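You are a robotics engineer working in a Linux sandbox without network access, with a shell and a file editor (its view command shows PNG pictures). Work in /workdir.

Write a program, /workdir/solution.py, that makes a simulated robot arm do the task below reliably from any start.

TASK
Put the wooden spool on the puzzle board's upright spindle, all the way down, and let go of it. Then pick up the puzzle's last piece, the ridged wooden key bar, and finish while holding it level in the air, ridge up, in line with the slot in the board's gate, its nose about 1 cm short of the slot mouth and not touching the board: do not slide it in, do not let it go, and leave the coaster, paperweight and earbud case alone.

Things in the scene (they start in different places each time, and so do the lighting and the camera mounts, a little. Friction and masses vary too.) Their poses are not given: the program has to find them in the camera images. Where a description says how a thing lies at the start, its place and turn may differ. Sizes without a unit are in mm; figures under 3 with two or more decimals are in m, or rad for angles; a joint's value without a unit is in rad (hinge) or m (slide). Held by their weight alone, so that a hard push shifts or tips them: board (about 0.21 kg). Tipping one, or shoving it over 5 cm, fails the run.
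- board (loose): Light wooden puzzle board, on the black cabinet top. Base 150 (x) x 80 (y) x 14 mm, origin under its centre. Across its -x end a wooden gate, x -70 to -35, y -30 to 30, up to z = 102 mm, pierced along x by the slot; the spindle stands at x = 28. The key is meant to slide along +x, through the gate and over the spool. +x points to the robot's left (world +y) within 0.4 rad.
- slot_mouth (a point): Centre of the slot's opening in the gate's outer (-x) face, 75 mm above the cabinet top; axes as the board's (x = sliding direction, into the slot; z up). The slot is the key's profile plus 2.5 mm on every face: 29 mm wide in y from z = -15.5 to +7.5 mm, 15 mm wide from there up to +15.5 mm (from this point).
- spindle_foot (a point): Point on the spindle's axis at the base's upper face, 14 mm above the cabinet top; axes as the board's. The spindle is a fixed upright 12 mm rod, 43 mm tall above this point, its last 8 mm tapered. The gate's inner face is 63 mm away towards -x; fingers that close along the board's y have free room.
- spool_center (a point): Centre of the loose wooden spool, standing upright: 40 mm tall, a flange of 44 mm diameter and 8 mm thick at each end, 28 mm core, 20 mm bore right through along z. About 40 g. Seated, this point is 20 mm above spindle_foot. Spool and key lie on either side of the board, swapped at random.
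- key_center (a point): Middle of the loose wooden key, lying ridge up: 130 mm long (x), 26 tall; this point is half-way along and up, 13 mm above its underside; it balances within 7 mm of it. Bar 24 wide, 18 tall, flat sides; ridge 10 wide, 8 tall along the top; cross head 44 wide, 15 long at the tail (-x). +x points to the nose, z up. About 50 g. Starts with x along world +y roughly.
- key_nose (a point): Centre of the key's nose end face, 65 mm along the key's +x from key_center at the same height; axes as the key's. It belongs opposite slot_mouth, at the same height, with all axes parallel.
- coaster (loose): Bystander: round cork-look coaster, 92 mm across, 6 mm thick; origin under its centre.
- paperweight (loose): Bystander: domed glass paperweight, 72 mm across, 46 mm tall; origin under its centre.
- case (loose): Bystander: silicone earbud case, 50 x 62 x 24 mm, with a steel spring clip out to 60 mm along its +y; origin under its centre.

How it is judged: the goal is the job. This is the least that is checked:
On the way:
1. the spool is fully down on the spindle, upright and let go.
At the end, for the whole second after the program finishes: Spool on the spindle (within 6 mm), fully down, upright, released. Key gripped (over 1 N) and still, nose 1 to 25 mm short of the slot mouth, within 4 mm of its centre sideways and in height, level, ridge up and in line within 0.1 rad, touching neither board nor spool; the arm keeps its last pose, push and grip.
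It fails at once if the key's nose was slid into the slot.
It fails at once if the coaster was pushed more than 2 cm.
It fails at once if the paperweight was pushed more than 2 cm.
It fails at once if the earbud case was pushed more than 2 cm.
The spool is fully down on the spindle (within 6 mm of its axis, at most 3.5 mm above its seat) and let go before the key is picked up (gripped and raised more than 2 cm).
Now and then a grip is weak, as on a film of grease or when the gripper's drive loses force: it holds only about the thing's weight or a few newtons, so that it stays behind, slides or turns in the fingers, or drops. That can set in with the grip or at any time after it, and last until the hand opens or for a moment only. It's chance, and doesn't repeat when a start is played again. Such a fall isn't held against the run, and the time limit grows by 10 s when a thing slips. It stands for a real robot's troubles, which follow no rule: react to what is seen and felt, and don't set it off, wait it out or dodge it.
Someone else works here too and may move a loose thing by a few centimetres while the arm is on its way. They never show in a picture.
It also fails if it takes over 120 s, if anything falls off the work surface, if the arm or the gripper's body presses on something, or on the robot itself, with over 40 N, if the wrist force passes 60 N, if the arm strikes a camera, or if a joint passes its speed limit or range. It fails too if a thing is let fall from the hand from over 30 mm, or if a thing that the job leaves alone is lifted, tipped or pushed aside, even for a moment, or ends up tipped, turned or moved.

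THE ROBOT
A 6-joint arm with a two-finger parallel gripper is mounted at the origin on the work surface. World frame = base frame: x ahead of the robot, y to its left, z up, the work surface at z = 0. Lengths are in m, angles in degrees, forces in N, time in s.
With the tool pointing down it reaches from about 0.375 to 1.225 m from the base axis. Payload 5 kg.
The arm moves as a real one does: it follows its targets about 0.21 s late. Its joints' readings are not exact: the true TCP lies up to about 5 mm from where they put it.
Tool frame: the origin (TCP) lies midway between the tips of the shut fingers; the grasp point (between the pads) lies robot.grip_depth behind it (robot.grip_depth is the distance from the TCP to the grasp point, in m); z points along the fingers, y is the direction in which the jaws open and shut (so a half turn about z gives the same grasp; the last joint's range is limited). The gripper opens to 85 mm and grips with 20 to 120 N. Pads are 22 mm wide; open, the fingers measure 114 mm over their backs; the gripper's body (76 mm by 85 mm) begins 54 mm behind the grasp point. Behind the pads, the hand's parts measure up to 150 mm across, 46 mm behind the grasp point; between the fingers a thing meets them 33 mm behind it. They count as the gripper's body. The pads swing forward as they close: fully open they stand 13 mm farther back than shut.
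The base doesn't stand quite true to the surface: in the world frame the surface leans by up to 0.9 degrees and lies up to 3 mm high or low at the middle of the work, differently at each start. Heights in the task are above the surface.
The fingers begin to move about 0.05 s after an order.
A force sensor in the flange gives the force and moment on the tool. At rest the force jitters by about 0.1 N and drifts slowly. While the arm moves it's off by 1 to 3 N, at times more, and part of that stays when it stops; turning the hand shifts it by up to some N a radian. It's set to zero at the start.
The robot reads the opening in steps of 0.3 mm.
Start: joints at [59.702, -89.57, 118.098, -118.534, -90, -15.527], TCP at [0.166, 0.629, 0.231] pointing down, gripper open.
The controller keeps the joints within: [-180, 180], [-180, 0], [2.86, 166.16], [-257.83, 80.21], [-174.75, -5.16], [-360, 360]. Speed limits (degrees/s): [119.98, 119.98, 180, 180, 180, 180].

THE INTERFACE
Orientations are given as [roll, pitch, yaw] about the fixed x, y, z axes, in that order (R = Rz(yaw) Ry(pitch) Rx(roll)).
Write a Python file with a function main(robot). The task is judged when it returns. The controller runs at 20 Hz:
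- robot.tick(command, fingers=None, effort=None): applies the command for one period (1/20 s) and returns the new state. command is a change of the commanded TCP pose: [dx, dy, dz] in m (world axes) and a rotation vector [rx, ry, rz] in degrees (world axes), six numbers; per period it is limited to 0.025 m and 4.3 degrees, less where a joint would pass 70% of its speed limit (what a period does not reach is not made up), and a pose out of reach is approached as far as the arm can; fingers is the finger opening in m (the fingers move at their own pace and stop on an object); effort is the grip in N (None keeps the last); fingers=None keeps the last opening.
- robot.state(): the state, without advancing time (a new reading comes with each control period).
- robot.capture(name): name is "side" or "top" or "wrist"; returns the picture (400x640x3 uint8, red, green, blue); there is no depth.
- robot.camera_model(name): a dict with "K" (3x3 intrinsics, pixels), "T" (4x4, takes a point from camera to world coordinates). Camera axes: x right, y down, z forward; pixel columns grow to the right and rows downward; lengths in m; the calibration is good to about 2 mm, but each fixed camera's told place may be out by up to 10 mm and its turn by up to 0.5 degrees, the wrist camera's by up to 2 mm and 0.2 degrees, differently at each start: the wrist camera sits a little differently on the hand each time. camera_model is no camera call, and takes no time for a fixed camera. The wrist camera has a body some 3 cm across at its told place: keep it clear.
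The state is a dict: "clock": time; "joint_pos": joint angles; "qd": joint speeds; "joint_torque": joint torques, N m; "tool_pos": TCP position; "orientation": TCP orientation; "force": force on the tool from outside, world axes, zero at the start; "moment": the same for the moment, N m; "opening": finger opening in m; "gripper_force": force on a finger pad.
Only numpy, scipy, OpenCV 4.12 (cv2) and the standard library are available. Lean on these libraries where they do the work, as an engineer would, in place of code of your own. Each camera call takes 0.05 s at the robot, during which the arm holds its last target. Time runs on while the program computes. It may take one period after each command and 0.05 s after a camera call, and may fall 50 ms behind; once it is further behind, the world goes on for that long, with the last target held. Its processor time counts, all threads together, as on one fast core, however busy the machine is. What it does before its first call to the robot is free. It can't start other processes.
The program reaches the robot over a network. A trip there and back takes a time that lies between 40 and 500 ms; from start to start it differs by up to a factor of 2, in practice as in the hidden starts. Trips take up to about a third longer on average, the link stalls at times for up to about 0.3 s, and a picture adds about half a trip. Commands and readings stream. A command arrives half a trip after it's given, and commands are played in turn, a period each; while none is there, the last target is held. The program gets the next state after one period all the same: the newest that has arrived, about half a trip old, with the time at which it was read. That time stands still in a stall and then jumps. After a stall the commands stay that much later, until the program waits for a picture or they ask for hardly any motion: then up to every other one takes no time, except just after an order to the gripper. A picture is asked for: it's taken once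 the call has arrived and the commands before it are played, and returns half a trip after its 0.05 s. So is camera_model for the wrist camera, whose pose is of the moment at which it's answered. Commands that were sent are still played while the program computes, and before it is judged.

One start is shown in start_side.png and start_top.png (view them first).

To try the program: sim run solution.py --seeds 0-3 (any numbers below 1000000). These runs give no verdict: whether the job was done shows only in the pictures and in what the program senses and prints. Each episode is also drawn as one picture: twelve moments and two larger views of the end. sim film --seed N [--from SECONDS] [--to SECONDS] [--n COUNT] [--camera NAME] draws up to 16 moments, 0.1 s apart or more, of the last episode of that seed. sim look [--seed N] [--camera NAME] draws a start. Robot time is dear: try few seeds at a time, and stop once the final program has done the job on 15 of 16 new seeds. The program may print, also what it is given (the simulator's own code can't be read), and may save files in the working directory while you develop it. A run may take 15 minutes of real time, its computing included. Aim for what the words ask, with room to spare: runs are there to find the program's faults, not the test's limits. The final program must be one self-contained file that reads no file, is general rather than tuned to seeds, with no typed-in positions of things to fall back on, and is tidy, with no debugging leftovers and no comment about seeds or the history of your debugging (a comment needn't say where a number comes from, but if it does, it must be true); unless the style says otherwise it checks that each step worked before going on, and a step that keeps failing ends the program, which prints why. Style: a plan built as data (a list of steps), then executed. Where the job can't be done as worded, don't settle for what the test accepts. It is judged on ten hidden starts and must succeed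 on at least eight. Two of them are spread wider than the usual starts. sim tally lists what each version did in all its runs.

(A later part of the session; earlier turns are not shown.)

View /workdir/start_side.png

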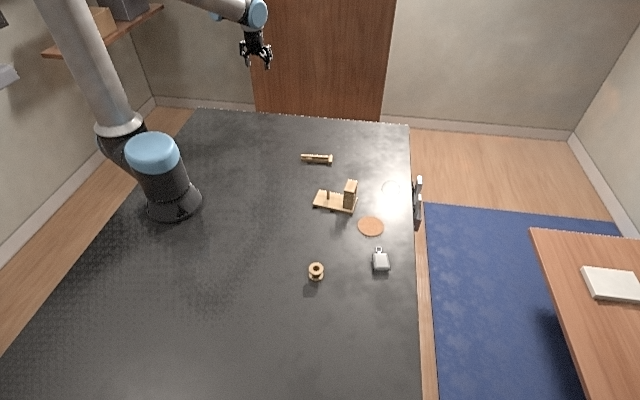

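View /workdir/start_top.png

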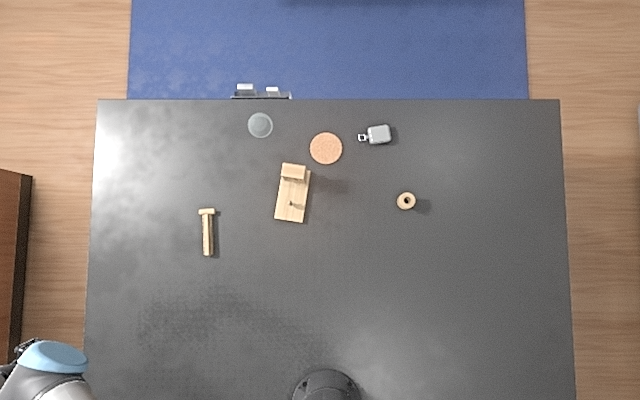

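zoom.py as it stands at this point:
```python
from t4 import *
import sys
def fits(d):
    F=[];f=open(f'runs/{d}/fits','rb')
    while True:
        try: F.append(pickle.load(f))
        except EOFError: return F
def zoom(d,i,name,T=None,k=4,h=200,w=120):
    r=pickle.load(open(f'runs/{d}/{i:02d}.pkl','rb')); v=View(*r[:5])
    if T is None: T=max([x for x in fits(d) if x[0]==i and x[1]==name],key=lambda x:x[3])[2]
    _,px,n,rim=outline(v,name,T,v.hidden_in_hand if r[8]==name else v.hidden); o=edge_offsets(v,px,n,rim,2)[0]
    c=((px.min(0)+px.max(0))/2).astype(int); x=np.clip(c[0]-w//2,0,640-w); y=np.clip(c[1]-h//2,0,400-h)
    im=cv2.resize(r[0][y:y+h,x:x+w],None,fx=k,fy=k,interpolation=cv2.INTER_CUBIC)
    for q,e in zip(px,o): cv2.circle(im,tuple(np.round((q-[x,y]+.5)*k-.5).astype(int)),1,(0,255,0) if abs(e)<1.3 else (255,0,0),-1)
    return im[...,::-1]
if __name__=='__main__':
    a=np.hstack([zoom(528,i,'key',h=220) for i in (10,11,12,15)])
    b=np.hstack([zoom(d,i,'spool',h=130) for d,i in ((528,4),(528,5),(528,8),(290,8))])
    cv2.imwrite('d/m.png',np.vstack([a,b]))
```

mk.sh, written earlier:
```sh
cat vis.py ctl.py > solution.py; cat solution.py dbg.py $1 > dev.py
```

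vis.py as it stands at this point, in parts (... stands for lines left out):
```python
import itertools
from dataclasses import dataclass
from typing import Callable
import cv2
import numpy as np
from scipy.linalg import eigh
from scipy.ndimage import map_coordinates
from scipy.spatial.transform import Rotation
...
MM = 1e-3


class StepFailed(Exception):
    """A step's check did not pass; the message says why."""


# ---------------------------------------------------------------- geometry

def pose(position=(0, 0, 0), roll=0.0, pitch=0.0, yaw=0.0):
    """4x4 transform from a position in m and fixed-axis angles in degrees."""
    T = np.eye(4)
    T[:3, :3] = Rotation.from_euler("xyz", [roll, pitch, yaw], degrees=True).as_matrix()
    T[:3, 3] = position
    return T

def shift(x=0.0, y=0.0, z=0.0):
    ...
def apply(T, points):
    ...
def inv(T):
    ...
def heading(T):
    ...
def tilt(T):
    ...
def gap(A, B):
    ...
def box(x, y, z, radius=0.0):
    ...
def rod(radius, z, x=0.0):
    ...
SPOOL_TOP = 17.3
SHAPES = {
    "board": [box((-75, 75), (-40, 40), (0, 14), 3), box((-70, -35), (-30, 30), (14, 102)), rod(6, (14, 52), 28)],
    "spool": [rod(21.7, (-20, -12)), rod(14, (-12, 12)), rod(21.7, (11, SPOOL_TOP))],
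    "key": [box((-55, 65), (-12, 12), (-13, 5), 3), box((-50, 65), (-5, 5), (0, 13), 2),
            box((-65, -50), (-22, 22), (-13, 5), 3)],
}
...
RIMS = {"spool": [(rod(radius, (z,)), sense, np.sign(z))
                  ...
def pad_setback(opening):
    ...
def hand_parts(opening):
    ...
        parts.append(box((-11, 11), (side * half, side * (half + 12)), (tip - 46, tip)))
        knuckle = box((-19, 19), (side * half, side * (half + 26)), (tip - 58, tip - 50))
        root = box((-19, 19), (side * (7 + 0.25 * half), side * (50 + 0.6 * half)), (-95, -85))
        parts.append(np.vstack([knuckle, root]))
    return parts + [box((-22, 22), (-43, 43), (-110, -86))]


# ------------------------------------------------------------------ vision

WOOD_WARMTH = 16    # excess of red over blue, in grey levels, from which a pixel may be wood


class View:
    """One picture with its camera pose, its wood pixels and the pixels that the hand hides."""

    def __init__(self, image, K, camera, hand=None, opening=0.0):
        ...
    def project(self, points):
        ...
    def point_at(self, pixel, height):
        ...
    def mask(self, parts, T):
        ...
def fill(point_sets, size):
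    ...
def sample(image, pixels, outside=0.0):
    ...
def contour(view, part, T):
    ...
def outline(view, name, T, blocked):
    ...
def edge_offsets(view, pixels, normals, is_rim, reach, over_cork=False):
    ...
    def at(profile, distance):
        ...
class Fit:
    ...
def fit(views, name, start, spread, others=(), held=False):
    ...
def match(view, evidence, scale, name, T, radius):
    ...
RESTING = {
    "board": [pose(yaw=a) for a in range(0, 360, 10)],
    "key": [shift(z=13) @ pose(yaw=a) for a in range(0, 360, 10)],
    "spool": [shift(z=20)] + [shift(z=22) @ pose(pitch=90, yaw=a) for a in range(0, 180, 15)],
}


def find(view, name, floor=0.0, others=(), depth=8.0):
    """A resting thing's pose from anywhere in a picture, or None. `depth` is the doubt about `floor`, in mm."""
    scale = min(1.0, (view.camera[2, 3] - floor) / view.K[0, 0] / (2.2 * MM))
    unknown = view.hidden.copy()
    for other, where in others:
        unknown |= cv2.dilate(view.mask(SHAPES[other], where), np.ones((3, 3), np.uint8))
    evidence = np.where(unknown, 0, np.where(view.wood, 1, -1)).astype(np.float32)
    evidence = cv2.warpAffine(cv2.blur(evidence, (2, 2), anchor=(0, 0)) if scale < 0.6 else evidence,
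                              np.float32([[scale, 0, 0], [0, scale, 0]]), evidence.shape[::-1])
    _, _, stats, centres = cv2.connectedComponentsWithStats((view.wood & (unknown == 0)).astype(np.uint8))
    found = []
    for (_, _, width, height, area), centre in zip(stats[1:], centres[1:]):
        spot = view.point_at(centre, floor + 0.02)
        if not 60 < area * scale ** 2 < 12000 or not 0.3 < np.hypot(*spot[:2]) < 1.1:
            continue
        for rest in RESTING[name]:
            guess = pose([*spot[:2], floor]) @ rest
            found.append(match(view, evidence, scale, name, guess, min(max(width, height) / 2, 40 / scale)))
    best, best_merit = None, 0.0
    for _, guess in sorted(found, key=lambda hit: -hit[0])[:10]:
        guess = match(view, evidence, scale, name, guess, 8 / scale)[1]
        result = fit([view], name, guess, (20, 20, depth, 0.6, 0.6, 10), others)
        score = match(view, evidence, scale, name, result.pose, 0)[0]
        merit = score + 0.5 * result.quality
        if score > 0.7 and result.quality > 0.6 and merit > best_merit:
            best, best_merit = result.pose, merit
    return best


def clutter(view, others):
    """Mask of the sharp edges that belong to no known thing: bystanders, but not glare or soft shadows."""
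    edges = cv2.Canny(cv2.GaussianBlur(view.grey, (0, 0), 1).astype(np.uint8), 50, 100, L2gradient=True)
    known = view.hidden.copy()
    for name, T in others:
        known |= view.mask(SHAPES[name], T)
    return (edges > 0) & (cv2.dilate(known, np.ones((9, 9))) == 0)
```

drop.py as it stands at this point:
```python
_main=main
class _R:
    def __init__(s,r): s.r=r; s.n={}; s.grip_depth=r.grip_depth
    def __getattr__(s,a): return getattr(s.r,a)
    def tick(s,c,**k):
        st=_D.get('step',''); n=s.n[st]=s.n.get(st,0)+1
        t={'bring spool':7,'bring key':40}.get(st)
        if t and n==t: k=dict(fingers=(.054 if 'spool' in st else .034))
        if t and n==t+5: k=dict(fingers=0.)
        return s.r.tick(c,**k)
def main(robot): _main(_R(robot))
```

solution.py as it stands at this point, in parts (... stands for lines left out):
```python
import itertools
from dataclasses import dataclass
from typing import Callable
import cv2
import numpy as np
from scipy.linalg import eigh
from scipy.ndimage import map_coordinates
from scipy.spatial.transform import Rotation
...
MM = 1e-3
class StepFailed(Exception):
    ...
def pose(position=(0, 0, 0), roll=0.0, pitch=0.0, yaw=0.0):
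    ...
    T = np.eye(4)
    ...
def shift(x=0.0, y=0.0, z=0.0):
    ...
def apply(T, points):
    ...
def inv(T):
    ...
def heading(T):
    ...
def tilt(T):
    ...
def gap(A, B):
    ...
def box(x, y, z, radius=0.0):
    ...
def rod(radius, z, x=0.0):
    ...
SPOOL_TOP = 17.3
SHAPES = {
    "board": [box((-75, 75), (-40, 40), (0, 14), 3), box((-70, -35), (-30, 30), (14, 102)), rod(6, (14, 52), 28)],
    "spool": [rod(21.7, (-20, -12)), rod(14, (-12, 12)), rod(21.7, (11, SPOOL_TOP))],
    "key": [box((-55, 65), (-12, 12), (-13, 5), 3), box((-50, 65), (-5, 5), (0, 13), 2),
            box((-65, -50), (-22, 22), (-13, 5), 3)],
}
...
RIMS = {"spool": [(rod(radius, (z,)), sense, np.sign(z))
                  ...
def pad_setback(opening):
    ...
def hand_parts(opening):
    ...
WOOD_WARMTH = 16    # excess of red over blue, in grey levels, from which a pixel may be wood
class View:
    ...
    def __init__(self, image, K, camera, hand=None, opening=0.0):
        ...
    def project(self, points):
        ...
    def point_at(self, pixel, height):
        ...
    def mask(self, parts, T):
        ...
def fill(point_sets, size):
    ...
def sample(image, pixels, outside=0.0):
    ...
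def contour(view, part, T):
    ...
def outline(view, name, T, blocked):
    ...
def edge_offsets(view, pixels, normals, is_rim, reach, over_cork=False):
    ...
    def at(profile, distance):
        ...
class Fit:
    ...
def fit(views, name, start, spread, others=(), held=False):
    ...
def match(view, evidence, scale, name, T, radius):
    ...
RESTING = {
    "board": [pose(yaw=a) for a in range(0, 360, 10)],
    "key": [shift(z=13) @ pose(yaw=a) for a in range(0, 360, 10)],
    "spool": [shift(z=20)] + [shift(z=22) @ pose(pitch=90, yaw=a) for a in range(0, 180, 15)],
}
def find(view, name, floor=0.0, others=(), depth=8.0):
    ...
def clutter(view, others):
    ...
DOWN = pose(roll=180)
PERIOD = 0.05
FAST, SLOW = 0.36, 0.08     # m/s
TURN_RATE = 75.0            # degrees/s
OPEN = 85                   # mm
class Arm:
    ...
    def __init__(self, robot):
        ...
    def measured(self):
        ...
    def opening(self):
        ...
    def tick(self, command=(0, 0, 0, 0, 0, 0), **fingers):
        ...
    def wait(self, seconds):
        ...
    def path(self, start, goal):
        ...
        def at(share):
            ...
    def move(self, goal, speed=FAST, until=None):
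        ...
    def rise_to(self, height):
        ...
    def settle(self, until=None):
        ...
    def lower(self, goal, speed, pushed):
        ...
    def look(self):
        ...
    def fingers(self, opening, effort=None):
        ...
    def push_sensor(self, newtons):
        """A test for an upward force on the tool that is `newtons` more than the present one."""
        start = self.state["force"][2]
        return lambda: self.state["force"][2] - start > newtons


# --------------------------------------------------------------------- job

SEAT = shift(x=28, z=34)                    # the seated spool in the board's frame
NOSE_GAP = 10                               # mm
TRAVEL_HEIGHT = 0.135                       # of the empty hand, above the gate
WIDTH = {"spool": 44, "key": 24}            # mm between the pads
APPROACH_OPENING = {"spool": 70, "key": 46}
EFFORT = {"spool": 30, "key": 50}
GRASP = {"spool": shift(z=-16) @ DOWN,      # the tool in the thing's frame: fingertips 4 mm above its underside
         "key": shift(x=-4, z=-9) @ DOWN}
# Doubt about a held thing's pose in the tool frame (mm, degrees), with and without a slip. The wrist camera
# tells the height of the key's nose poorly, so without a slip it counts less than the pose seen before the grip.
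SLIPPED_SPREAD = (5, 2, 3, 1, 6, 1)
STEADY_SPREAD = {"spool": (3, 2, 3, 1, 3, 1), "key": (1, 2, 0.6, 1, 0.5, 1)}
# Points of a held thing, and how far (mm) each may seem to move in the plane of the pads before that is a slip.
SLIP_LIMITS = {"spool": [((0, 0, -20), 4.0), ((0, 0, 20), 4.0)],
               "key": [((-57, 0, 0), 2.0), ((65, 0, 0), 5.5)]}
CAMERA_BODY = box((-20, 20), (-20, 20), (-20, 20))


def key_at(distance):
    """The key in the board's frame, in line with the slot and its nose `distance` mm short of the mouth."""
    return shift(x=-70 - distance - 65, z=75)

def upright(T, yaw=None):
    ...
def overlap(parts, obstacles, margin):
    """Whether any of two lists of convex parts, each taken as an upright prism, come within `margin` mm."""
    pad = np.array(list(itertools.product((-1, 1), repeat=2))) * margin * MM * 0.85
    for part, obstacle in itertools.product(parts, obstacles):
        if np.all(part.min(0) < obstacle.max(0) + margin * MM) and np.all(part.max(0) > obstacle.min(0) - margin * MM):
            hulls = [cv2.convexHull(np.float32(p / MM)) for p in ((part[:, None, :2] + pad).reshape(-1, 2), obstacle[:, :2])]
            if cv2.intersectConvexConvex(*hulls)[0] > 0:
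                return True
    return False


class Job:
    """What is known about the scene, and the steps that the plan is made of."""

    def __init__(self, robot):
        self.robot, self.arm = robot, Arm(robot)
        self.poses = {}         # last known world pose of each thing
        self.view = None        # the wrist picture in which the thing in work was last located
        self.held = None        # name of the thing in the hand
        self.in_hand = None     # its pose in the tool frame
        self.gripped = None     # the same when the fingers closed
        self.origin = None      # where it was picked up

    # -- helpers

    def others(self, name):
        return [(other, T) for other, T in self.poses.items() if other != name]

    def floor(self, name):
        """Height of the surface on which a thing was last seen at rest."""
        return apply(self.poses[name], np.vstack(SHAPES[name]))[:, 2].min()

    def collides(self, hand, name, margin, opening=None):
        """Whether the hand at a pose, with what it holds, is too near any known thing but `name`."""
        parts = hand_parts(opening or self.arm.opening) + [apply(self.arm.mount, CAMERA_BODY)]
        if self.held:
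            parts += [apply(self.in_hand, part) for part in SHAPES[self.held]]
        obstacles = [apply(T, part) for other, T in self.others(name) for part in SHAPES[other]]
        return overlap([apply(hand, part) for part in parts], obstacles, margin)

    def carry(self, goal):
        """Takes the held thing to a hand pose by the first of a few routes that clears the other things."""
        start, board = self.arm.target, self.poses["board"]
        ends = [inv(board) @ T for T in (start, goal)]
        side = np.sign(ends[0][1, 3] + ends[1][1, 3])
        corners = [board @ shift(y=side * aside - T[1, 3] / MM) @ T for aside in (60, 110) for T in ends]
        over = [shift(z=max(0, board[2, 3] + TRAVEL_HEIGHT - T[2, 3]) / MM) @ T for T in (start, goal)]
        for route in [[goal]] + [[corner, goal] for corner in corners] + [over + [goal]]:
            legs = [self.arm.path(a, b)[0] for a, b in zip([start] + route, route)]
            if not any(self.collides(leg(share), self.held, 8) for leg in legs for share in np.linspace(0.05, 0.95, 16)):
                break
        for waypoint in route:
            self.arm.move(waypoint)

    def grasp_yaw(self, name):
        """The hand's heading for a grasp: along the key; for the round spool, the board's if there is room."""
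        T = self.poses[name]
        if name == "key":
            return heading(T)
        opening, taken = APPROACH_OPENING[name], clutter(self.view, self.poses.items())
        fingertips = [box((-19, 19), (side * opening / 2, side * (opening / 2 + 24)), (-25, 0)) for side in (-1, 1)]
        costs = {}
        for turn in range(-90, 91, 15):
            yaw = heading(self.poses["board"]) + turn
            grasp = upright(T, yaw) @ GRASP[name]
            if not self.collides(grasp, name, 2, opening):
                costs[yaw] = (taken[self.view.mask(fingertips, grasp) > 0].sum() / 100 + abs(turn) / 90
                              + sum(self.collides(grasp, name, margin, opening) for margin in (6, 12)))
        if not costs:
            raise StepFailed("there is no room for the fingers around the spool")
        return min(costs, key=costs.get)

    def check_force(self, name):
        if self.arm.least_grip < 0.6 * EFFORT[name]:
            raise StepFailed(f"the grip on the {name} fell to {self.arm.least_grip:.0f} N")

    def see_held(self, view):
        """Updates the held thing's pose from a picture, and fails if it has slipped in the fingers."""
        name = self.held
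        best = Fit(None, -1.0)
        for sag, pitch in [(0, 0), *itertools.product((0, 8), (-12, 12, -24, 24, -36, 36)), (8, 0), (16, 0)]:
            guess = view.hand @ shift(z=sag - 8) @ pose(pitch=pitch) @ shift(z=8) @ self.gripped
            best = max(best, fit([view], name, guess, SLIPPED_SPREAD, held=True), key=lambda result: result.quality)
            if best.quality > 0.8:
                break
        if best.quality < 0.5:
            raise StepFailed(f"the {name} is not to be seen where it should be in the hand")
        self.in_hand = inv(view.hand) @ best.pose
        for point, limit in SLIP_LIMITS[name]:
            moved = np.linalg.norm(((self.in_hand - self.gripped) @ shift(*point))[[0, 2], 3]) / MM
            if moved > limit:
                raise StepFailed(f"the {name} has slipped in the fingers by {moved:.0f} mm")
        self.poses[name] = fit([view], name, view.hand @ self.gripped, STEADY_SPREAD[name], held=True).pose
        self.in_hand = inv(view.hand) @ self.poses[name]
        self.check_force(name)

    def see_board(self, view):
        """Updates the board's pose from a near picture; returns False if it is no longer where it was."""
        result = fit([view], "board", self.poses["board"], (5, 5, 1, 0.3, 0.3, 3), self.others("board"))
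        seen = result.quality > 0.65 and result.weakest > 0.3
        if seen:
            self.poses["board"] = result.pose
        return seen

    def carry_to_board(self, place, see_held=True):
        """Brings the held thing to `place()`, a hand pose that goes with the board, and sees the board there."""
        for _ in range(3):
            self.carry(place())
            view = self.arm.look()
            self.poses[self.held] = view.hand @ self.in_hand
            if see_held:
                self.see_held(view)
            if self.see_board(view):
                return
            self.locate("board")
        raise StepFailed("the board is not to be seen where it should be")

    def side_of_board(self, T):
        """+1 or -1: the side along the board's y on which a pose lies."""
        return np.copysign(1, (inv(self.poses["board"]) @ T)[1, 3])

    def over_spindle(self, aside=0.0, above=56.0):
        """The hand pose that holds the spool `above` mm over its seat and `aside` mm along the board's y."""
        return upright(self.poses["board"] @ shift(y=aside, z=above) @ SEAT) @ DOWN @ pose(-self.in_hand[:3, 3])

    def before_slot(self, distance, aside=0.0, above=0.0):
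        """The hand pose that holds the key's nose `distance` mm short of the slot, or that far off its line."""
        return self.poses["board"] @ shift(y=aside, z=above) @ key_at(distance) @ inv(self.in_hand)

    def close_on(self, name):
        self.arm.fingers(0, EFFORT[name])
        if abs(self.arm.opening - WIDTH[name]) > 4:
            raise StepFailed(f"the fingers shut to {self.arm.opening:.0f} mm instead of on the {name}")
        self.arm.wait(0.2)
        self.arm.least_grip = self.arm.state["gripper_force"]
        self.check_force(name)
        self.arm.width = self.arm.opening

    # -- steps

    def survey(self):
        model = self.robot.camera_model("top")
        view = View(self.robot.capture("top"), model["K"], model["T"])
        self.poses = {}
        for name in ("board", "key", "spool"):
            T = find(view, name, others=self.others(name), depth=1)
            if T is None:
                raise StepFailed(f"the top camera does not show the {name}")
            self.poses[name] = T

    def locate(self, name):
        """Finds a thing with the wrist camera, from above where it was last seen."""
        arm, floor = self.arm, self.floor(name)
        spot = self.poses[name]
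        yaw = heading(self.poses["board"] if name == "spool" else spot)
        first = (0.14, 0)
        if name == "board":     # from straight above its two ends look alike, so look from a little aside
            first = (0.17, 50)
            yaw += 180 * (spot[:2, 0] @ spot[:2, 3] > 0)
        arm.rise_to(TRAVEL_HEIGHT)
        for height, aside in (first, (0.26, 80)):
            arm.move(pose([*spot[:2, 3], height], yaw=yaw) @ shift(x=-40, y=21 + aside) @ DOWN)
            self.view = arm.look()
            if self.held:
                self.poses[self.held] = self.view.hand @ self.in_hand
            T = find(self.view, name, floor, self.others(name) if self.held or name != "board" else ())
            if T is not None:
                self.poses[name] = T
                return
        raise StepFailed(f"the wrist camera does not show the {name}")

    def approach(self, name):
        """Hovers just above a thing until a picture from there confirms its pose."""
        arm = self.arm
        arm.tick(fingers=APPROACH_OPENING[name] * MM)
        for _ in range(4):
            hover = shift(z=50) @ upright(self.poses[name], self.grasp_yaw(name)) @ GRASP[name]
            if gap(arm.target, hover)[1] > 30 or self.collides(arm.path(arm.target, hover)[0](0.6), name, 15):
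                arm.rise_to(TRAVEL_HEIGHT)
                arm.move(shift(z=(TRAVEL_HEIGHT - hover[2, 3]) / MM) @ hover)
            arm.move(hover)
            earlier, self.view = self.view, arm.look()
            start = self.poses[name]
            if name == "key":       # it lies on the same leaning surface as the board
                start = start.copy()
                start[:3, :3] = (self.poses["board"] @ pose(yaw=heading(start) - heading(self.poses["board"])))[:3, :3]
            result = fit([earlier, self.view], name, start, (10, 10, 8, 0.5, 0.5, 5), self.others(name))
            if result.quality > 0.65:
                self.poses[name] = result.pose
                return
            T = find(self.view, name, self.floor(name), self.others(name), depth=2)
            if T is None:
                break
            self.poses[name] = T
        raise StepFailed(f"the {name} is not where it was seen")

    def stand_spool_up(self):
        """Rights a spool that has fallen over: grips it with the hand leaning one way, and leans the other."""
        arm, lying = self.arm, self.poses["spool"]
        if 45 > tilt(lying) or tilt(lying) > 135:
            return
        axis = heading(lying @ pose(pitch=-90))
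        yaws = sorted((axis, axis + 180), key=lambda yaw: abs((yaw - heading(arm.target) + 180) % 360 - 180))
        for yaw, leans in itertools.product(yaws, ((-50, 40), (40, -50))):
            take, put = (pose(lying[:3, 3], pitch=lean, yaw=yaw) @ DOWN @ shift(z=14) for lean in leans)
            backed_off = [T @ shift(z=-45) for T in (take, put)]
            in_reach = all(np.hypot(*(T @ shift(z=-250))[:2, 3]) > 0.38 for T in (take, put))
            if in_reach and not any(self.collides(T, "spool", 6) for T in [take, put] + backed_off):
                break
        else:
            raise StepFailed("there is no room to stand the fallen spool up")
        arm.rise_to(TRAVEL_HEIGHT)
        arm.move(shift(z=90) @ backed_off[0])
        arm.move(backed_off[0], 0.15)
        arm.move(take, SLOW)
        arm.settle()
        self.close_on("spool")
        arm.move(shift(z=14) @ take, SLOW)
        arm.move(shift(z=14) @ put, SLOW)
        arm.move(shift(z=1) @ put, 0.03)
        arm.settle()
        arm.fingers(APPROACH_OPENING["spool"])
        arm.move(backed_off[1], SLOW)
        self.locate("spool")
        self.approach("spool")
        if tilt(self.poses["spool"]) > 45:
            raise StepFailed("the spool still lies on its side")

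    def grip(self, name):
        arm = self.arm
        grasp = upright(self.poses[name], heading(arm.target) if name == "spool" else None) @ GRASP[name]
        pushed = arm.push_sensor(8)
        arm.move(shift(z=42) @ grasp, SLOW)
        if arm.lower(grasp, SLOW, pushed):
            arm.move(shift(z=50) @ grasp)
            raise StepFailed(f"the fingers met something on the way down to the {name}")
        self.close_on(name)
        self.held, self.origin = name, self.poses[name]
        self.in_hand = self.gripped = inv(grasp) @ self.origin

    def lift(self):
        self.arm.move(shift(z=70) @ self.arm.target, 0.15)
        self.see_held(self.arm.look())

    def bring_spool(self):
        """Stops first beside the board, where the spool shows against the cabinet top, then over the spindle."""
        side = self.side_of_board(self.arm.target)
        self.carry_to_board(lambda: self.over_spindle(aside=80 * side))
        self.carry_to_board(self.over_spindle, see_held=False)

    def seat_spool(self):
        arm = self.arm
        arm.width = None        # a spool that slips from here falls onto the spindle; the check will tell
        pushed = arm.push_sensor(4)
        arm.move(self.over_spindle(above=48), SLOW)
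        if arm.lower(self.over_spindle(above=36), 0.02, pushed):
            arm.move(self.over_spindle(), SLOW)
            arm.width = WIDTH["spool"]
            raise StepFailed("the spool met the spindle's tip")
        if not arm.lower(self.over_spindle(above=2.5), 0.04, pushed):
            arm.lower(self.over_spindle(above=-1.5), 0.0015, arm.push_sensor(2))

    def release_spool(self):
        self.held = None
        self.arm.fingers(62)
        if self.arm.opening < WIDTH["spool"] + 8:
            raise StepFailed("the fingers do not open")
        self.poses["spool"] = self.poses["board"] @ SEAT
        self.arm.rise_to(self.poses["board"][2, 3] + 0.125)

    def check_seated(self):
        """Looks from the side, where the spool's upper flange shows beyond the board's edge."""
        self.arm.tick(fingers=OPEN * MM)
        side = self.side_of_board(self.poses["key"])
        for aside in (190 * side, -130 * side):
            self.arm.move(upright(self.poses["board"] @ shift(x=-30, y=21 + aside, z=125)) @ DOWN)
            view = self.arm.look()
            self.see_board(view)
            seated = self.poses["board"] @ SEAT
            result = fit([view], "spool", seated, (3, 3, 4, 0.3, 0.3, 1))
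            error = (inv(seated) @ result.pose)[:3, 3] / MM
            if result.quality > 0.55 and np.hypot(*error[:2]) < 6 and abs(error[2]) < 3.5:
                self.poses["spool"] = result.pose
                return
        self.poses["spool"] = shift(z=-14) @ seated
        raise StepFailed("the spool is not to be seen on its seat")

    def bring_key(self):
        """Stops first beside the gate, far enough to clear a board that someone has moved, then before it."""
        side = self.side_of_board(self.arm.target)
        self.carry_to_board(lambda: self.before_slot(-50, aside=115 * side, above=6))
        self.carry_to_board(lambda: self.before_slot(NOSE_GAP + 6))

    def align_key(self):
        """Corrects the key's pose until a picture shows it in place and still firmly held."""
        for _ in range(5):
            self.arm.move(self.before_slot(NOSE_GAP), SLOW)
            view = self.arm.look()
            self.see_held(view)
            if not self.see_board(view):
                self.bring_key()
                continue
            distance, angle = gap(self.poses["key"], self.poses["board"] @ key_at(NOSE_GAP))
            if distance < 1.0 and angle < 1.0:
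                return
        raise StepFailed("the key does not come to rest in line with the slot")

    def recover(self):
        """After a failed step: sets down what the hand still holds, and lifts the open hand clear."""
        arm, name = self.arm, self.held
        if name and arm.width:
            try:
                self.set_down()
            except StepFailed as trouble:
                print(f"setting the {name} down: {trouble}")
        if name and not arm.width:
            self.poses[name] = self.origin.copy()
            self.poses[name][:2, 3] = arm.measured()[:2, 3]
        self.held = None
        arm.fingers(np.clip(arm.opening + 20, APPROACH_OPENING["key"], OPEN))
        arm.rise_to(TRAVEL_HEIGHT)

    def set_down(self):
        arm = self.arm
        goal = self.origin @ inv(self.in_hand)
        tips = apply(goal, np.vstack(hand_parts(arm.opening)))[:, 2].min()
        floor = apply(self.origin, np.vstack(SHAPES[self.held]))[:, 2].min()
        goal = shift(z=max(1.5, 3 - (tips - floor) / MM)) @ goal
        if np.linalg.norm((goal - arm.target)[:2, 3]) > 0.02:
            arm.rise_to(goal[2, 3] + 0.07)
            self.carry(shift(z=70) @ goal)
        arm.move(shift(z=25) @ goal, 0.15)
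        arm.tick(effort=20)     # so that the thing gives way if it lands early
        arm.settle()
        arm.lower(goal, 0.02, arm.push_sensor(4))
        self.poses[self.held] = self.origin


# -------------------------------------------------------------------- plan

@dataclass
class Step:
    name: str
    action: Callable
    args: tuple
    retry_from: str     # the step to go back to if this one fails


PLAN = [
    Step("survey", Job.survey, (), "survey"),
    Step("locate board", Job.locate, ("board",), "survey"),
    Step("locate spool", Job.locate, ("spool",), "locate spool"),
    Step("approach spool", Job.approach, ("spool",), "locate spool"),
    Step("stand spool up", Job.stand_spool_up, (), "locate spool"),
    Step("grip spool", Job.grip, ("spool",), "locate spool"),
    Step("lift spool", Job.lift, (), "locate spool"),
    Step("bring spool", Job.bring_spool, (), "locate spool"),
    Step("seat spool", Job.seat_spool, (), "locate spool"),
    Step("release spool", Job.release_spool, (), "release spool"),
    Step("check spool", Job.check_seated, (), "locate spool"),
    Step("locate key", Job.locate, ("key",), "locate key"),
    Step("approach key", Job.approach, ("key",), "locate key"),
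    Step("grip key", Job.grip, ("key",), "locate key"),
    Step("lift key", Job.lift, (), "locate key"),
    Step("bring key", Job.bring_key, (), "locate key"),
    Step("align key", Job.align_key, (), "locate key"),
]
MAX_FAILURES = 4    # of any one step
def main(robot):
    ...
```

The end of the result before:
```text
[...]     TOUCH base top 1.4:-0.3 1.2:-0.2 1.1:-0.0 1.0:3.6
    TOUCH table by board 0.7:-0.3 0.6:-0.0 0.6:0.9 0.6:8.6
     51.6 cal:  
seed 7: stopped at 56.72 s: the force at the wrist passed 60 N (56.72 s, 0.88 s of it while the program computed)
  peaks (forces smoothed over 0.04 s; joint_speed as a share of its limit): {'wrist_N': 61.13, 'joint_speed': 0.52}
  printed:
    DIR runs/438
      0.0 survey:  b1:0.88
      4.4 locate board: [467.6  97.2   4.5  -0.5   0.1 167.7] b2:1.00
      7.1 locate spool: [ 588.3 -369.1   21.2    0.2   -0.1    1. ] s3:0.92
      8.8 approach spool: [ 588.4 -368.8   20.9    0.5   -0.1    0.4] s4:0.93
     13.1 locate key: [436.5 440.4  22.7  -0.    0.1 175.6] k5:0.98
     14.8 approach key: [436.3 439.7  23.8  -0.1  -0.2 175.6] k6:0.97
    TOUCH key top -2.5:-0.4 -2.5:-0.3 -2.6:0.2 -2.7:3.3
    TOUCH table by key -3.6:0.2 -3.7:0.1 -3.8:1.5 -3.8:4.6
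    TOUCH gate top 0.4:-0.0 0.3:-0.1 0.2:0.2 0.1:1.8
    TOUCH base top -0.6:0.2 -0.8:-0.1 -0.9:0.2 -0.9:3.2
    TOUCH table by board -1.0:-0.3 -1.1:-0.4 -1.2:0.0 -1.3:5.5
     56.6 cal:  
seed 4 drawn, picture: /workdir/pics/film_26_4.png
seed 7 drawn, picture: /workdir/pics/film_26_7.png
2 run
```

```bash
cd /workdir; cat > t14.py <<'E'
from zoom import *
import glob
for d in sorted(glob.glob('runs/*')):
    d=d[5:]; ps=sorted(glob.glob(f'runs/{d}/*.pkl')); R=[pickle.load(open(p,'rb')) for p in ps]
    for i,r in enumerate(R):
        if r[5]=='approach key':
            V=[View(*R[j][:5]) for j in (i-1,i)]; T=r[6]['key'].copy(); B=r[6]['board']; T[:3,:3]=(B@pose(yaw=heading(T)-heading(B)))[:3,:3]
            o=[fit(v,'key',T,(10,10,8,.5,.5,5)) for v in (V,V[:1],V[1:])]; s=''
            if i+1<len(R) and R[i+1][5]=='lift key':
                v=View(*R[i+1][:5]); g=shift(z=70)@o[0].pose; s=show(shift(z=-70)@fit([v],'key',g,(2,2,3,1,.1,1),held=True).pose)[2].round(1)
            print(d,i+1,'joint,far,near',np.array([show(f.pose)[2] for f in o]),'held',s,'xy diff',(show(o[1].pose)-show(o[2].pose))[:2],[round(f.quality,2) for f in o])
cv2.imwrite('d/m.png',np.hstack([zoom(438,5,'key'),zoom(438,6,'key')]))
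E
python3 t14.py
```

```text
177 10 joint,far,near [15.  15.9 15.8] held 14.6 xy diff [0.8 0.2] [np.float64(0.97), np.float64(0.99), np.float64(1.0)]
252 17 joint,far,near [10.  10.4 10. ] held 9.5 xy diff [-0.2 -0. ] [np.float64(0.98), np.float64(1.0), np.float64(0.98)]
252 21 joint,far,near [13.5 14.1 13.6] held  xy diff [ 0.2 -0.4] [np.float64(0.98), np.float64(1.0), np.float64(0.99)]
271 10 joint,far,near [12.5 13.5 12. ] held 11.9 xy diff [-0.   0.4] [np.float64(0.97), np.float64(1.0), np.float64(0.97)]
290 10 joint,far,near [15.  16.2 15.6] held 15.2 xy diff [ 0.1 -0.5] [np.float64(0.98), np.float64(0.98), np.float64(0.99)]
335 10 joint,far,near [11.2 12.8 11.3] held 11.3 xy diff [-1.1 -0.1] [np.float64(0.94), np.float64(1.0), np.float64(1.0)]
369 14 joint,far,near [15.  15.8 15. ] held 14.5 xy diff [-0.  -0.1] [np.float64(1.0), np.float64(1.0), np.float64(1.0)]
369 18 joint,far,near [13.8 14.2 13.7] held 13.2 xy diff [-0.1 -0.1] [np.float64(1.0), np.float64(1.0), np.float64(1.0)]
438 6 joint,far,near [23.8 23.1 22.2] held  xy diff [-0.6  1.3] [np.float64(0.97), np.float64(0.98), np.float64(0.99)]
502 10 joint,far,near [16.7 17.8 16.7] held 16.2 xy diff [-0.5 -0.1] [np.float64(0.98), np.float64(0.99), np.float64(0.99)]
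528 10 joint,far,near [ 8.3 11.2  9.3] held 9.0 xy diff [-0.8 -0.7] [np.float64(0.97), np.float64(1.0), np.float64(0.97)]
528 14 joint,far,near [ 9.4 11.2  9.4] held 9.2 xy diff [-0.5 -0.1] [np.float64(0.96), np.float64(1.0), np.float64(0.94)]
574 10 joint,far,near [19.1 20.1 18.3] held 18.2 xy diff [-1.   0.5] [np.float64(0.95), np.float64(1.0), np.float64(0.96)]
574 14 joint,far,near [18.9 19.9 19. ] held 18.3 xy diff [-0.4 -0.1] [np.float64(0.97), np.float64(1.0), np.float64(0.98)]
596 10 joint,far,near [22.2 22.7 20.7] held 21.3 xy diff [-1.   0.8] [np.float64(0.98), np.float64(0.99), np.float64(0.95)]
632 17 joint,far,near [15.6 17.9 16.4] held 15.3 xy diff [-1.1 -0.5] [np.float64(0.97), np.float64(1.0), np.float64(1.0)]
632 21 joint,far,near [19.1 19.1 17.9] held 17.1 xy diff [-0.8 -0.5] [np.float64(0.99), np.float64(0.99), np.float64(0.99)]
632 24 joint,far,near [17.8 19.6 18.2] held 17.1 xy diff [-0.6 -0.5] [np.float64(0.98), np.float64(1.0), np.float64(0.98)]
674 10 joint,far,near [18.9 19.8 19.3] held 18.7 xy diff [ 0.3 -0.4] [np.float64(0.97), np.float64(1.0), np.float64(0.99)]
695 10 joint,far,near [13.6 14.6 14.2] held 13.0 xy diff [ 0.4 -0.5] [np.float64(1.0), np.float64(1.0), np.float64(0.99)]
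812 10 joint,far,near [12.5 14.1 12.2] held 11.7 xy diff [-1.1 -0. ] [np.float64(0.97), np.float64(1.0), np.float64(0.99)]
837 10 joint,far,near [18.7 19.4 18.5] held 17.9 xy diff [-0.2  0. ] [np.float64(1.0), np.float64(1.0), np.float64(1.0)]
882 6 joint,far,near [16.9 17.7 16.7] held  xy diff [-0.2 -0.1] [np.float64(0.99), np.float64(1.0), np.float64(0.99)]
982 10 joint,far,near [18.6 19.5 18.7] held 18.2 xy diff [-0.7 -0.4] [np.float64(0.96), np.float64(1.0), np.float64(0.98)]
```

```bash
cd /workdir; python3 - <<'E'
s=open('vis.py').read()
def rep(a,b):
    global s
    assert a in s,a
    s=s.replace(a,b)
def between(a,b,new):
    global s
    i=s.index(a); j=s.index(b,i) if b else len(s); s=s[:i]+new+s[j:]
rep("bystanders, but not glare or soft shadows.","bystanders, but not glare or shadows.")
rep("    return (edges > 0) & (cv2","    bright = cv2.dilate(view.grey, np.ones((5, 5))) > np.median(view.grey[known == 0]) + 25\n    return (edges > 0) & bright & (cv2")
open('vis.py','w').write(s)
s=open('ctl.py').read()
rep("""        self.view = None        # the wrist picture in which the thing in work was last located
""","""        self.overview = None    # the wrist picture in which a thing was last located
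""")
rep("# where it was picked up\n","# where it was picked up\n        self.key_home = None    # where the key was picked up first\n")
rep("""        parts = hand_parts(opening or self.arm.opening) + [apply(self.arm.mount, CAMERA_BODY)]
""","""        opening = opening or self.arm.opening
        knuckles = box((-19, 19), (-opening / 2 - 33, opening / 2 + 33), (-100, -63))
        parts = hand_parts(opening) + [knuckles, GRIPPER_BODY, apply(self.arm.mount, CAMERA_BODY)]
""")
rep("CAMERA_BODY =","GRIPPER_BODY = box((-42, 42), (-43, 43), (-200, -73))\nCAMERA_BODY =")
rep("self.collides(leg(share), self.held, 8)","self.collides(leg(share), self.held, 7)")
between("    def grasp_yaw","    def check_force",'''    def crowding(self, name, grasps):
        """For each grasp, the number of pixels of unknown things' edges where the fingertips would come down."""
        half, edges = APPROACH_OPENING[name] / 2, clutter(self.overview, self.poses.items())
        tips = [box((-17, 17), (side * (half - 3), side * (half + 21)), (-20, 0)) for side in (-1, 1)]
        return [edges[self.overview.mask(tips, grasp) > 0].sum() for grasp in grasps]

    def grasp_yaw(self, name):
        """The hand's heading for a grasp: along the key; for the round spool, the board's if there is room."""
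        if name == "key":
            return heading(self.poses[name])
        turns = np.arange(-90, 91, 15)
        yaws = heading(self.poses["board"]) + turns
        grasps = [upright(self.poses[name], yaw) @ GRASP[name] for yaw in yaws]
        tight = np.array([[self.collides(grasp, name, margin, APPROACH_OPENING[name]) for margin in (2, 6, 12)]
                          for grasp in grasps])
        costs = tight @ [1000, 1, 1] + np.divide(self.crowding(name, grasps), 10) + np.abs(turns) / 90
        if costs.min() >= 1000:
            raise StepFailed("there is no room for the fingers around the spool")
        return yaws[costs.argmin()]

''')
rep("            self.view = arm.look()\n            if self.held:","            self.overview = arm.look()\n            if self.held:")
rep("= self.view.hand @ self.in_hand","= self.overview.hand @ self.in_hand")
rep("T = find(self.view, name, floor,","T = find(self.overview, name, floor,")
rep("""        arm = self.arm
        arm.tick(fingers=APPROACH""","""        arm, view = self.arm, self.overview
        arm.tick(fingers=APPROACH""")
rep("earlier, self.view = self.view, arm.look()","earlier, view = view, arm.look()")
rep("[earlier, self.view]","[earlier, view]"); rep("find(self.view,","find(view,")
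rep("            if result.quality > 0.65:\n","            if result.quality > 0.6 and result.weakest > 0.3:\n")
between("    def grip(self","    def lift",'''    def free_key(self):
        """Takes a key that has fallen against something back to where it first lay, by any part that is free."""
        if self.key_home is None or gap(self.poses["key"], self.key_home)[0] < 15:
            return
        grasps = [upright(self.poses["key"]) @ shift(x=x) @ GRASP["key"] for x in (0, 14, -14, 28, -28, 40, 52)]
        free = [grasp for grasp, pixels in zip(grasps, self.crowding("key", grasps))
                if pixels < 5 and not self.collides(grasp, "key", 4)]
        if not free:
            raise StepFailed("there is no room for the fingers beside the fallen key")
        if free[0] is grasps[0]:
            return
        self.grip("key", free[0])
        self.origin = self.key_home
        self.put_back()
        self.locate("key")
        self.approach("key")

    def grip(self, name, grasp=None):
        arm = self.arm
        if grasp is None:
            grasp = upright(self.poses[name], heading(arm.target) if name == "spool" else None) @ GRASP[name]
        pushed = arm.push_sensor(8)
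        arm.move(shift(z=48) @ grasp, SLOW)
        if arm.lower(grasp, SLOW, pushed):
            arm.move(shift(z=50) @ grasp)
            raise StepFailed(f"the fingers met something on the way down to the {name}")
        self.close_on(name)
        # The thing still rests on the surface, so its tilt is known and this picture gives its height well.
        view = arm.look()
        result = fit([view], name, self.poses[name], (3, 3, 3, 0.5, 0.15, 3), held=True)
        if result.quality < 0.5:
            raise StepFailed(f"the {name} is not to be seen between the fingers")
        self.held, self.origin = name, result.pose
        self.in_hand = self.gripped = inv(view.hand) @ result.pose
        if name == "key" and self.key_home is None:
            self.key_home = result.pose

''')
between("    def recover","\n\n# -----------",'''    def recover(self):
        """After a failed step: puts back what the hand still holds, and lifts the open hand clear."""
        if self.held and self.arm.width:
            try:
                return self.put_back()
            except StepFailed as trouble:
                print(f"putting the {self.held} back: {trouble}")
        if self.held:       # it has fallen, so look for it under the hand
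            self.poses[self.held] = self.origin.copy()
            self.poses[self.held][:2, 3] = self.arm.measured()[:2, 3]
        self.let_go()
''')
rep("    # -- steps",'''    def let_go(self):
        self.held = None
        self.arm.fingers(np.clip(self.arm.opening + 20, APPROACH_OPENING["key"], OPEN))
        self.arm.rise_to(TRAVEL_HEIGHT)

    def put_back(self):
        """Sets the held thing down at its origin, however it now sits in the fingers."""
        arm = self.arm
        goal = self.origin @ inv(self.in_hand)
        tips = apply(goal, np.vstack(hand_parts(arm.opening)))[:, 2].min()
        floor = apply(self.origin, np.vstack(SHAPES[self.held]))[:, 2].min()
        goal = shift(z=max(1.5, 3 - (tips - floor) / MM)) @ goal
        if np.linalg.norm((goal - arm.target)[:2, 3]) > 0.02:
            arm.rise_to(goal[2, 3] + 0.07)
            self.carry(shift(z=70) @ goal)
        arm.move(shift(z=25) @ goal, 0.15)
        arm.tick(effort=20)     # so that the thing gives way if it lands early
        arm.settle()
        arm.lower(goal, 0.02, arm.push_sensor(4))
        self.poses[self.held] = self.origin
        self.let_go()

    # -- steps''')
rep("""    Step("grip key",""","""    Step("free key", Job.free_key, (), "locate key"),
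    Step("grip key",""")
rep("""tells the height of the key's nose poorly, so without a slip it counts less than the pose seen before the grip.""","""tells the height of the key's nose poorly, so without a slip it counts less than the pose seen at the grip.""")
open('ctl.py','w').write(s)
E
sed -i "s/t={'bring spool':7,'bring key':40}/t={'bring key':40}/" drop.py; sh mk.sh drop.py; sim run dev.py --seeds 201,127 > d/log3;  cut -c1-200 d/log3
```

```text
seed 201: ran (65.49 s, 1.57 s of it while the program computed)
  peaks (forces smoothed over 0.04 s; joint_speed as a share of its limit): {'wrist_N': 14.75, 'joint_speed': 0.49}
  printed:
    DIR runs/252
      0.0 survey:  b1:0.98
      5.0 locate board: [ 599.8   20.3    0.    -0.3    0.3 -175.7] b2:0.99
      7.7 locate spool: [417.9 248.1  21.7   0.1  -0.1   0.2] s3:0.90
      9.7 approach spool: [418.1 247.6  22.7   0.2  -0.2  -1.3] s4:0.88
      9.7 stand spool up:  
     13.7 grip spool: hand [ -0.4   0.6  15.1   0.3  -0.2 174.1] o=43.0 g=29 s5:0.97
     15.6 lift spool: hand [ -0.6   0.5  14.8   0.6  -0.6 174.1] o=43.0 g=30 s6:0.95 s6:0.95
     19.5 bring spool: hand [ -0.5   0.6  14.9   0.2  -0.3 174.1] o=43.0 g=31 rel [ 29.   -0.5  90.   -0.    0.  174.1] B[ 601.4   20.4    1.1   -0.2    0.3 -175.8] s7:0.94 s7:0.94 b7:0.98 b8:0.95
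     25.7 seat spool: hand [ -0.5   0.6  14.9   0.2  -0.3 174.1] o=43.0 g=31 rel [ 27.8   0.   34.1  -0.   -0.  174.1] B[ 601.4   20.4    1.1   -0.2    0.3 -175.8] F[-2.4 -0.5  6.2] 
     27.2 release spool: [ 573.3   18.2   35.    -0.2    0.3 -175.8] 
     29.4 check spool: [ 572.9   18.9   33.9   -0.3    0.5 -175.6] rel [25.8 -2.1 33.1  0.1 -0.   0. ] B[ 599.    19.     1.    -0.3    0.5 -175.7] b9:0.96 s9:0.95
     31.5 locate key: [ 479.2 -236.    10.9   -0.    -0.1  167.1] k10:1.00
     33.4 approach key: [ 479.3 -236.    10.2   -0.6    0.3  167.2] k11:1.00
     33.4 free key: [ 479.3 -236.    10.2   -0.6    0.3  167.2] 
     37.5 grip key: hand [ 3.7  0.7  8.3 -0.7  0.3 -0.2] o=22.6 g=50 k12:0.99
     39.4 lift key: hand [ 3.7  0.6  8.4 -0.6  0.3 -0.2] o=22.6 g=49 k13:0.98 k13:0.98
     42.8 bring key: hand [ 3.7  0.5  8.3 -0.6  0.3 -0. ] o=8.3 g=0 rel [-149.5   52.5   75.2    0.     0.    -0. ] B[ 599.9   20.3    0.7   -0.5    0.6 -175.7] k14:0.99 k14:0.99 b14:0.96
    42.8 s, bring key: the thing slipped out of the fingers
     46.0 locate key: [ 738.3  -46.3   14.2   -0.1    0.  -178.4] k15:1.00
     48.0 approach key: [ 738.2  -46.2   13.4   -0.6    0.5 -178.3] k16:0.99
     48.0 free key: [ 738.2  -46.2   13.4   -0.6    0.5 -178.3] 
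    48.0 s, free key: there is no room for the fingers beside the fallen key
     50.8 locate key: [ 738.4  -46.2   15.1   -0.     0.  -178.2] k17:0.98
     52.8 approach key: [ 738.5  -46.1   13.3   -0.7    0.7 -178.3] k18:0.98
     52.8 free key: [ 738.5  -46.1   13.3   -0.7    0.7 -178.3] 
    52.8 s, free key: there is no room for the fingers beside the fallen key
     55.6 locate key: [ 738.3  -46.1   14.7   -0.    -0.  -178.2] k19:1.00
     57.6 approach key: [ 738.3  -46.    13.3   -0.7    0.7 -178.3] k20:0.99
     57.6 free key: [ 738.3  -46.    13.3   -0.7    0.7 -178.3] 
    57.6 s, free key: there is no room for the fingers beside the fallen key
     60.5 locate key: [ 738.4  -46.1   15.5   -0.    -0.  -178.1] k21:1.00
     62.5 approach key: [ 738.3  -46.    13.3   -0.7    0.6 -178.3] k22:0.98
     62.5 free key: [ 738.3  -46.    13.3   -0.7    0.6 -178.3] 
    62.5 s, free key: there is no room for the fingers beside the fallen key
    Giving up: 'free key' failed 4 times.
seed 127: ran (74.73 s, 0.92 s of it while the program computed)
  peaks (forces smoothed over 0.04 s; joint_speed as a share of its limit): {'wrist_N': 11.21, 'joint_speed': 0.5}
  printed:
    DIR runs/335
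      0.0 survey:  b1:0.98
      4.7 locate board: [ 623.4    6.     0.9    0.3    0.4 -160.9] b2:1.00
      7.5 locate spool: [508.7 385.1  20.4  -0.1   0.1  -1.2] s3:0.94
      9.3 approach spool: [508.7 385.3  20.8  -0.2   0.2  -1.5] s4:0.95
      9.3 stand spool up:  
     13.0 grip spool: hand [  0.    0.8  16.3  -0.1   0.3 159.1] o=43.0 g=30 s5:0.91
     14.8 lift spool: hand [ -0.    0.8  16.2  -0.1   0.5 159. ] o=43.0 g=30 s6:0.99 s6:0.99
     18.7 bring spool: hand [  0.1   0.8  16.3  -0.4   0.5 159.1] o=43.0 g=31 rel [ 29.6  -0.9  90.3  -0.2   1.  159.5] B[ 625.6    7.1    1.8    0.4    0.4 -161.5] s7:0.95 s7:0.95 b7:1.00 b8:0.89
     24.8 seat spool: hand [  0.1   0.8  16.3  -0.4   0.5 159.1] o=43.0 g=31 rel [ 27.8   0.1  34.   -0.2   1.  159.1] B[ 625.6    7.1    1.8    0.4    0.4 -161.5] F[-1.2 -2.4  6.1] 
     26.1 release spool: [ 598.8   -1.7   35.6    0.4    0.4 -161.5] 
     28.1 check spool: [ 597.9   -1.6   33.4    0.4    0.6 -160.9] rel [25.4 -1.6 33.3  0.  -0.   0. ] B[ 622.8    5.1    0.4    0.3    0.6 -160.9] b9:1.00 s9:0.97
     30.4 locate key: [ 499.4 -321.    13.5    0.    -0.1  146.6] k10:1.00
     32.2 approach key: [ 500.3 -320.8   11.2   -0.6    0.8  146.6] k11:0.90
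     32.2 free key: [ 500.3 -320.8   11.2   -0.6    0.8  146.6] 
     36.1 grip key: hand [ 3.9  0.9  9.3 -0.7  0.7 -0. ] o=22.6 g=50 k12:0.93
     37.9 lift key: hand [ 4.   0.9  9.3 -0.7  0.7 -0. ] o=22.6 g=49 k13:1.00 k13:1.00
     41.2 bring key: hand [ 4.   0.8  9.1 -0.3  0.7  0.1] o=8.3 g=0 rel [-136.2   73.5   76.5    0.1    0.    -0. ] B[ 623.7    6.8    0.3    0.2    0.5 -160.7] k14:0.99 k14:0.99 b14:0.96
    41.2 s, bring key: the thing slipped out of the fingers
     44.6 locate key: [ 741.3  -72.    20.    -0.1    0.  -176.8] k15:0.97
     47.2 approach key: [ 741.1  -71.1   22.3   -0.1    0.8 -176. ] k16:0.96
     61.7 free key: [ 499.2 -322.7   11.1   -0.6    0.7  146.8] k17:0.88 k18:1.00 k18:0.73 k18:1.00 k18:0.74 k18:0.74 k18:0.66 k18:1.00
     65.6 grip key: hand [ 4.2  0.9  9.3 -0.7  0.6 -0.1] o=22.6 g=50 k20:0.99
     67.5 lift key: hand [ 4.   0.9  9.3 -0.7  0.6 -0.1] o=22.6 g=49 k21:0.97 k21:0.98
     71.8 bring key: hand [ 4.3  0.9  9.  -0.2  0.6  0. ] o=22.6 g=49 rel [-150.3    0.3   74.6    0.    -0.1    0.1] B[ 623.8    7.3    0.5    0.3    0.6 -161. ] k22:0.98 k22:0.98 b22:0.97 k23:1.00 k
     73.2 align key: hand [ 4.3  0.9  9.  -0.2  0.6  0. ] o=22.6 g=49 rel [-145.    -0.5   75.2    0.1    0.1    0. ] B[ 623.8    6.9    0.6    0.3    0.5 -161. ] k24:1.00 k24:1.00 b24:0.99
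    Done after 73.2 s: spool seated, key held before the slot.
seed 127 drawn, picture: /workdir/pics/film_28_127.png
seed 201 drawn, picture: /workdir/pics/film_28_201.png
2 run
```

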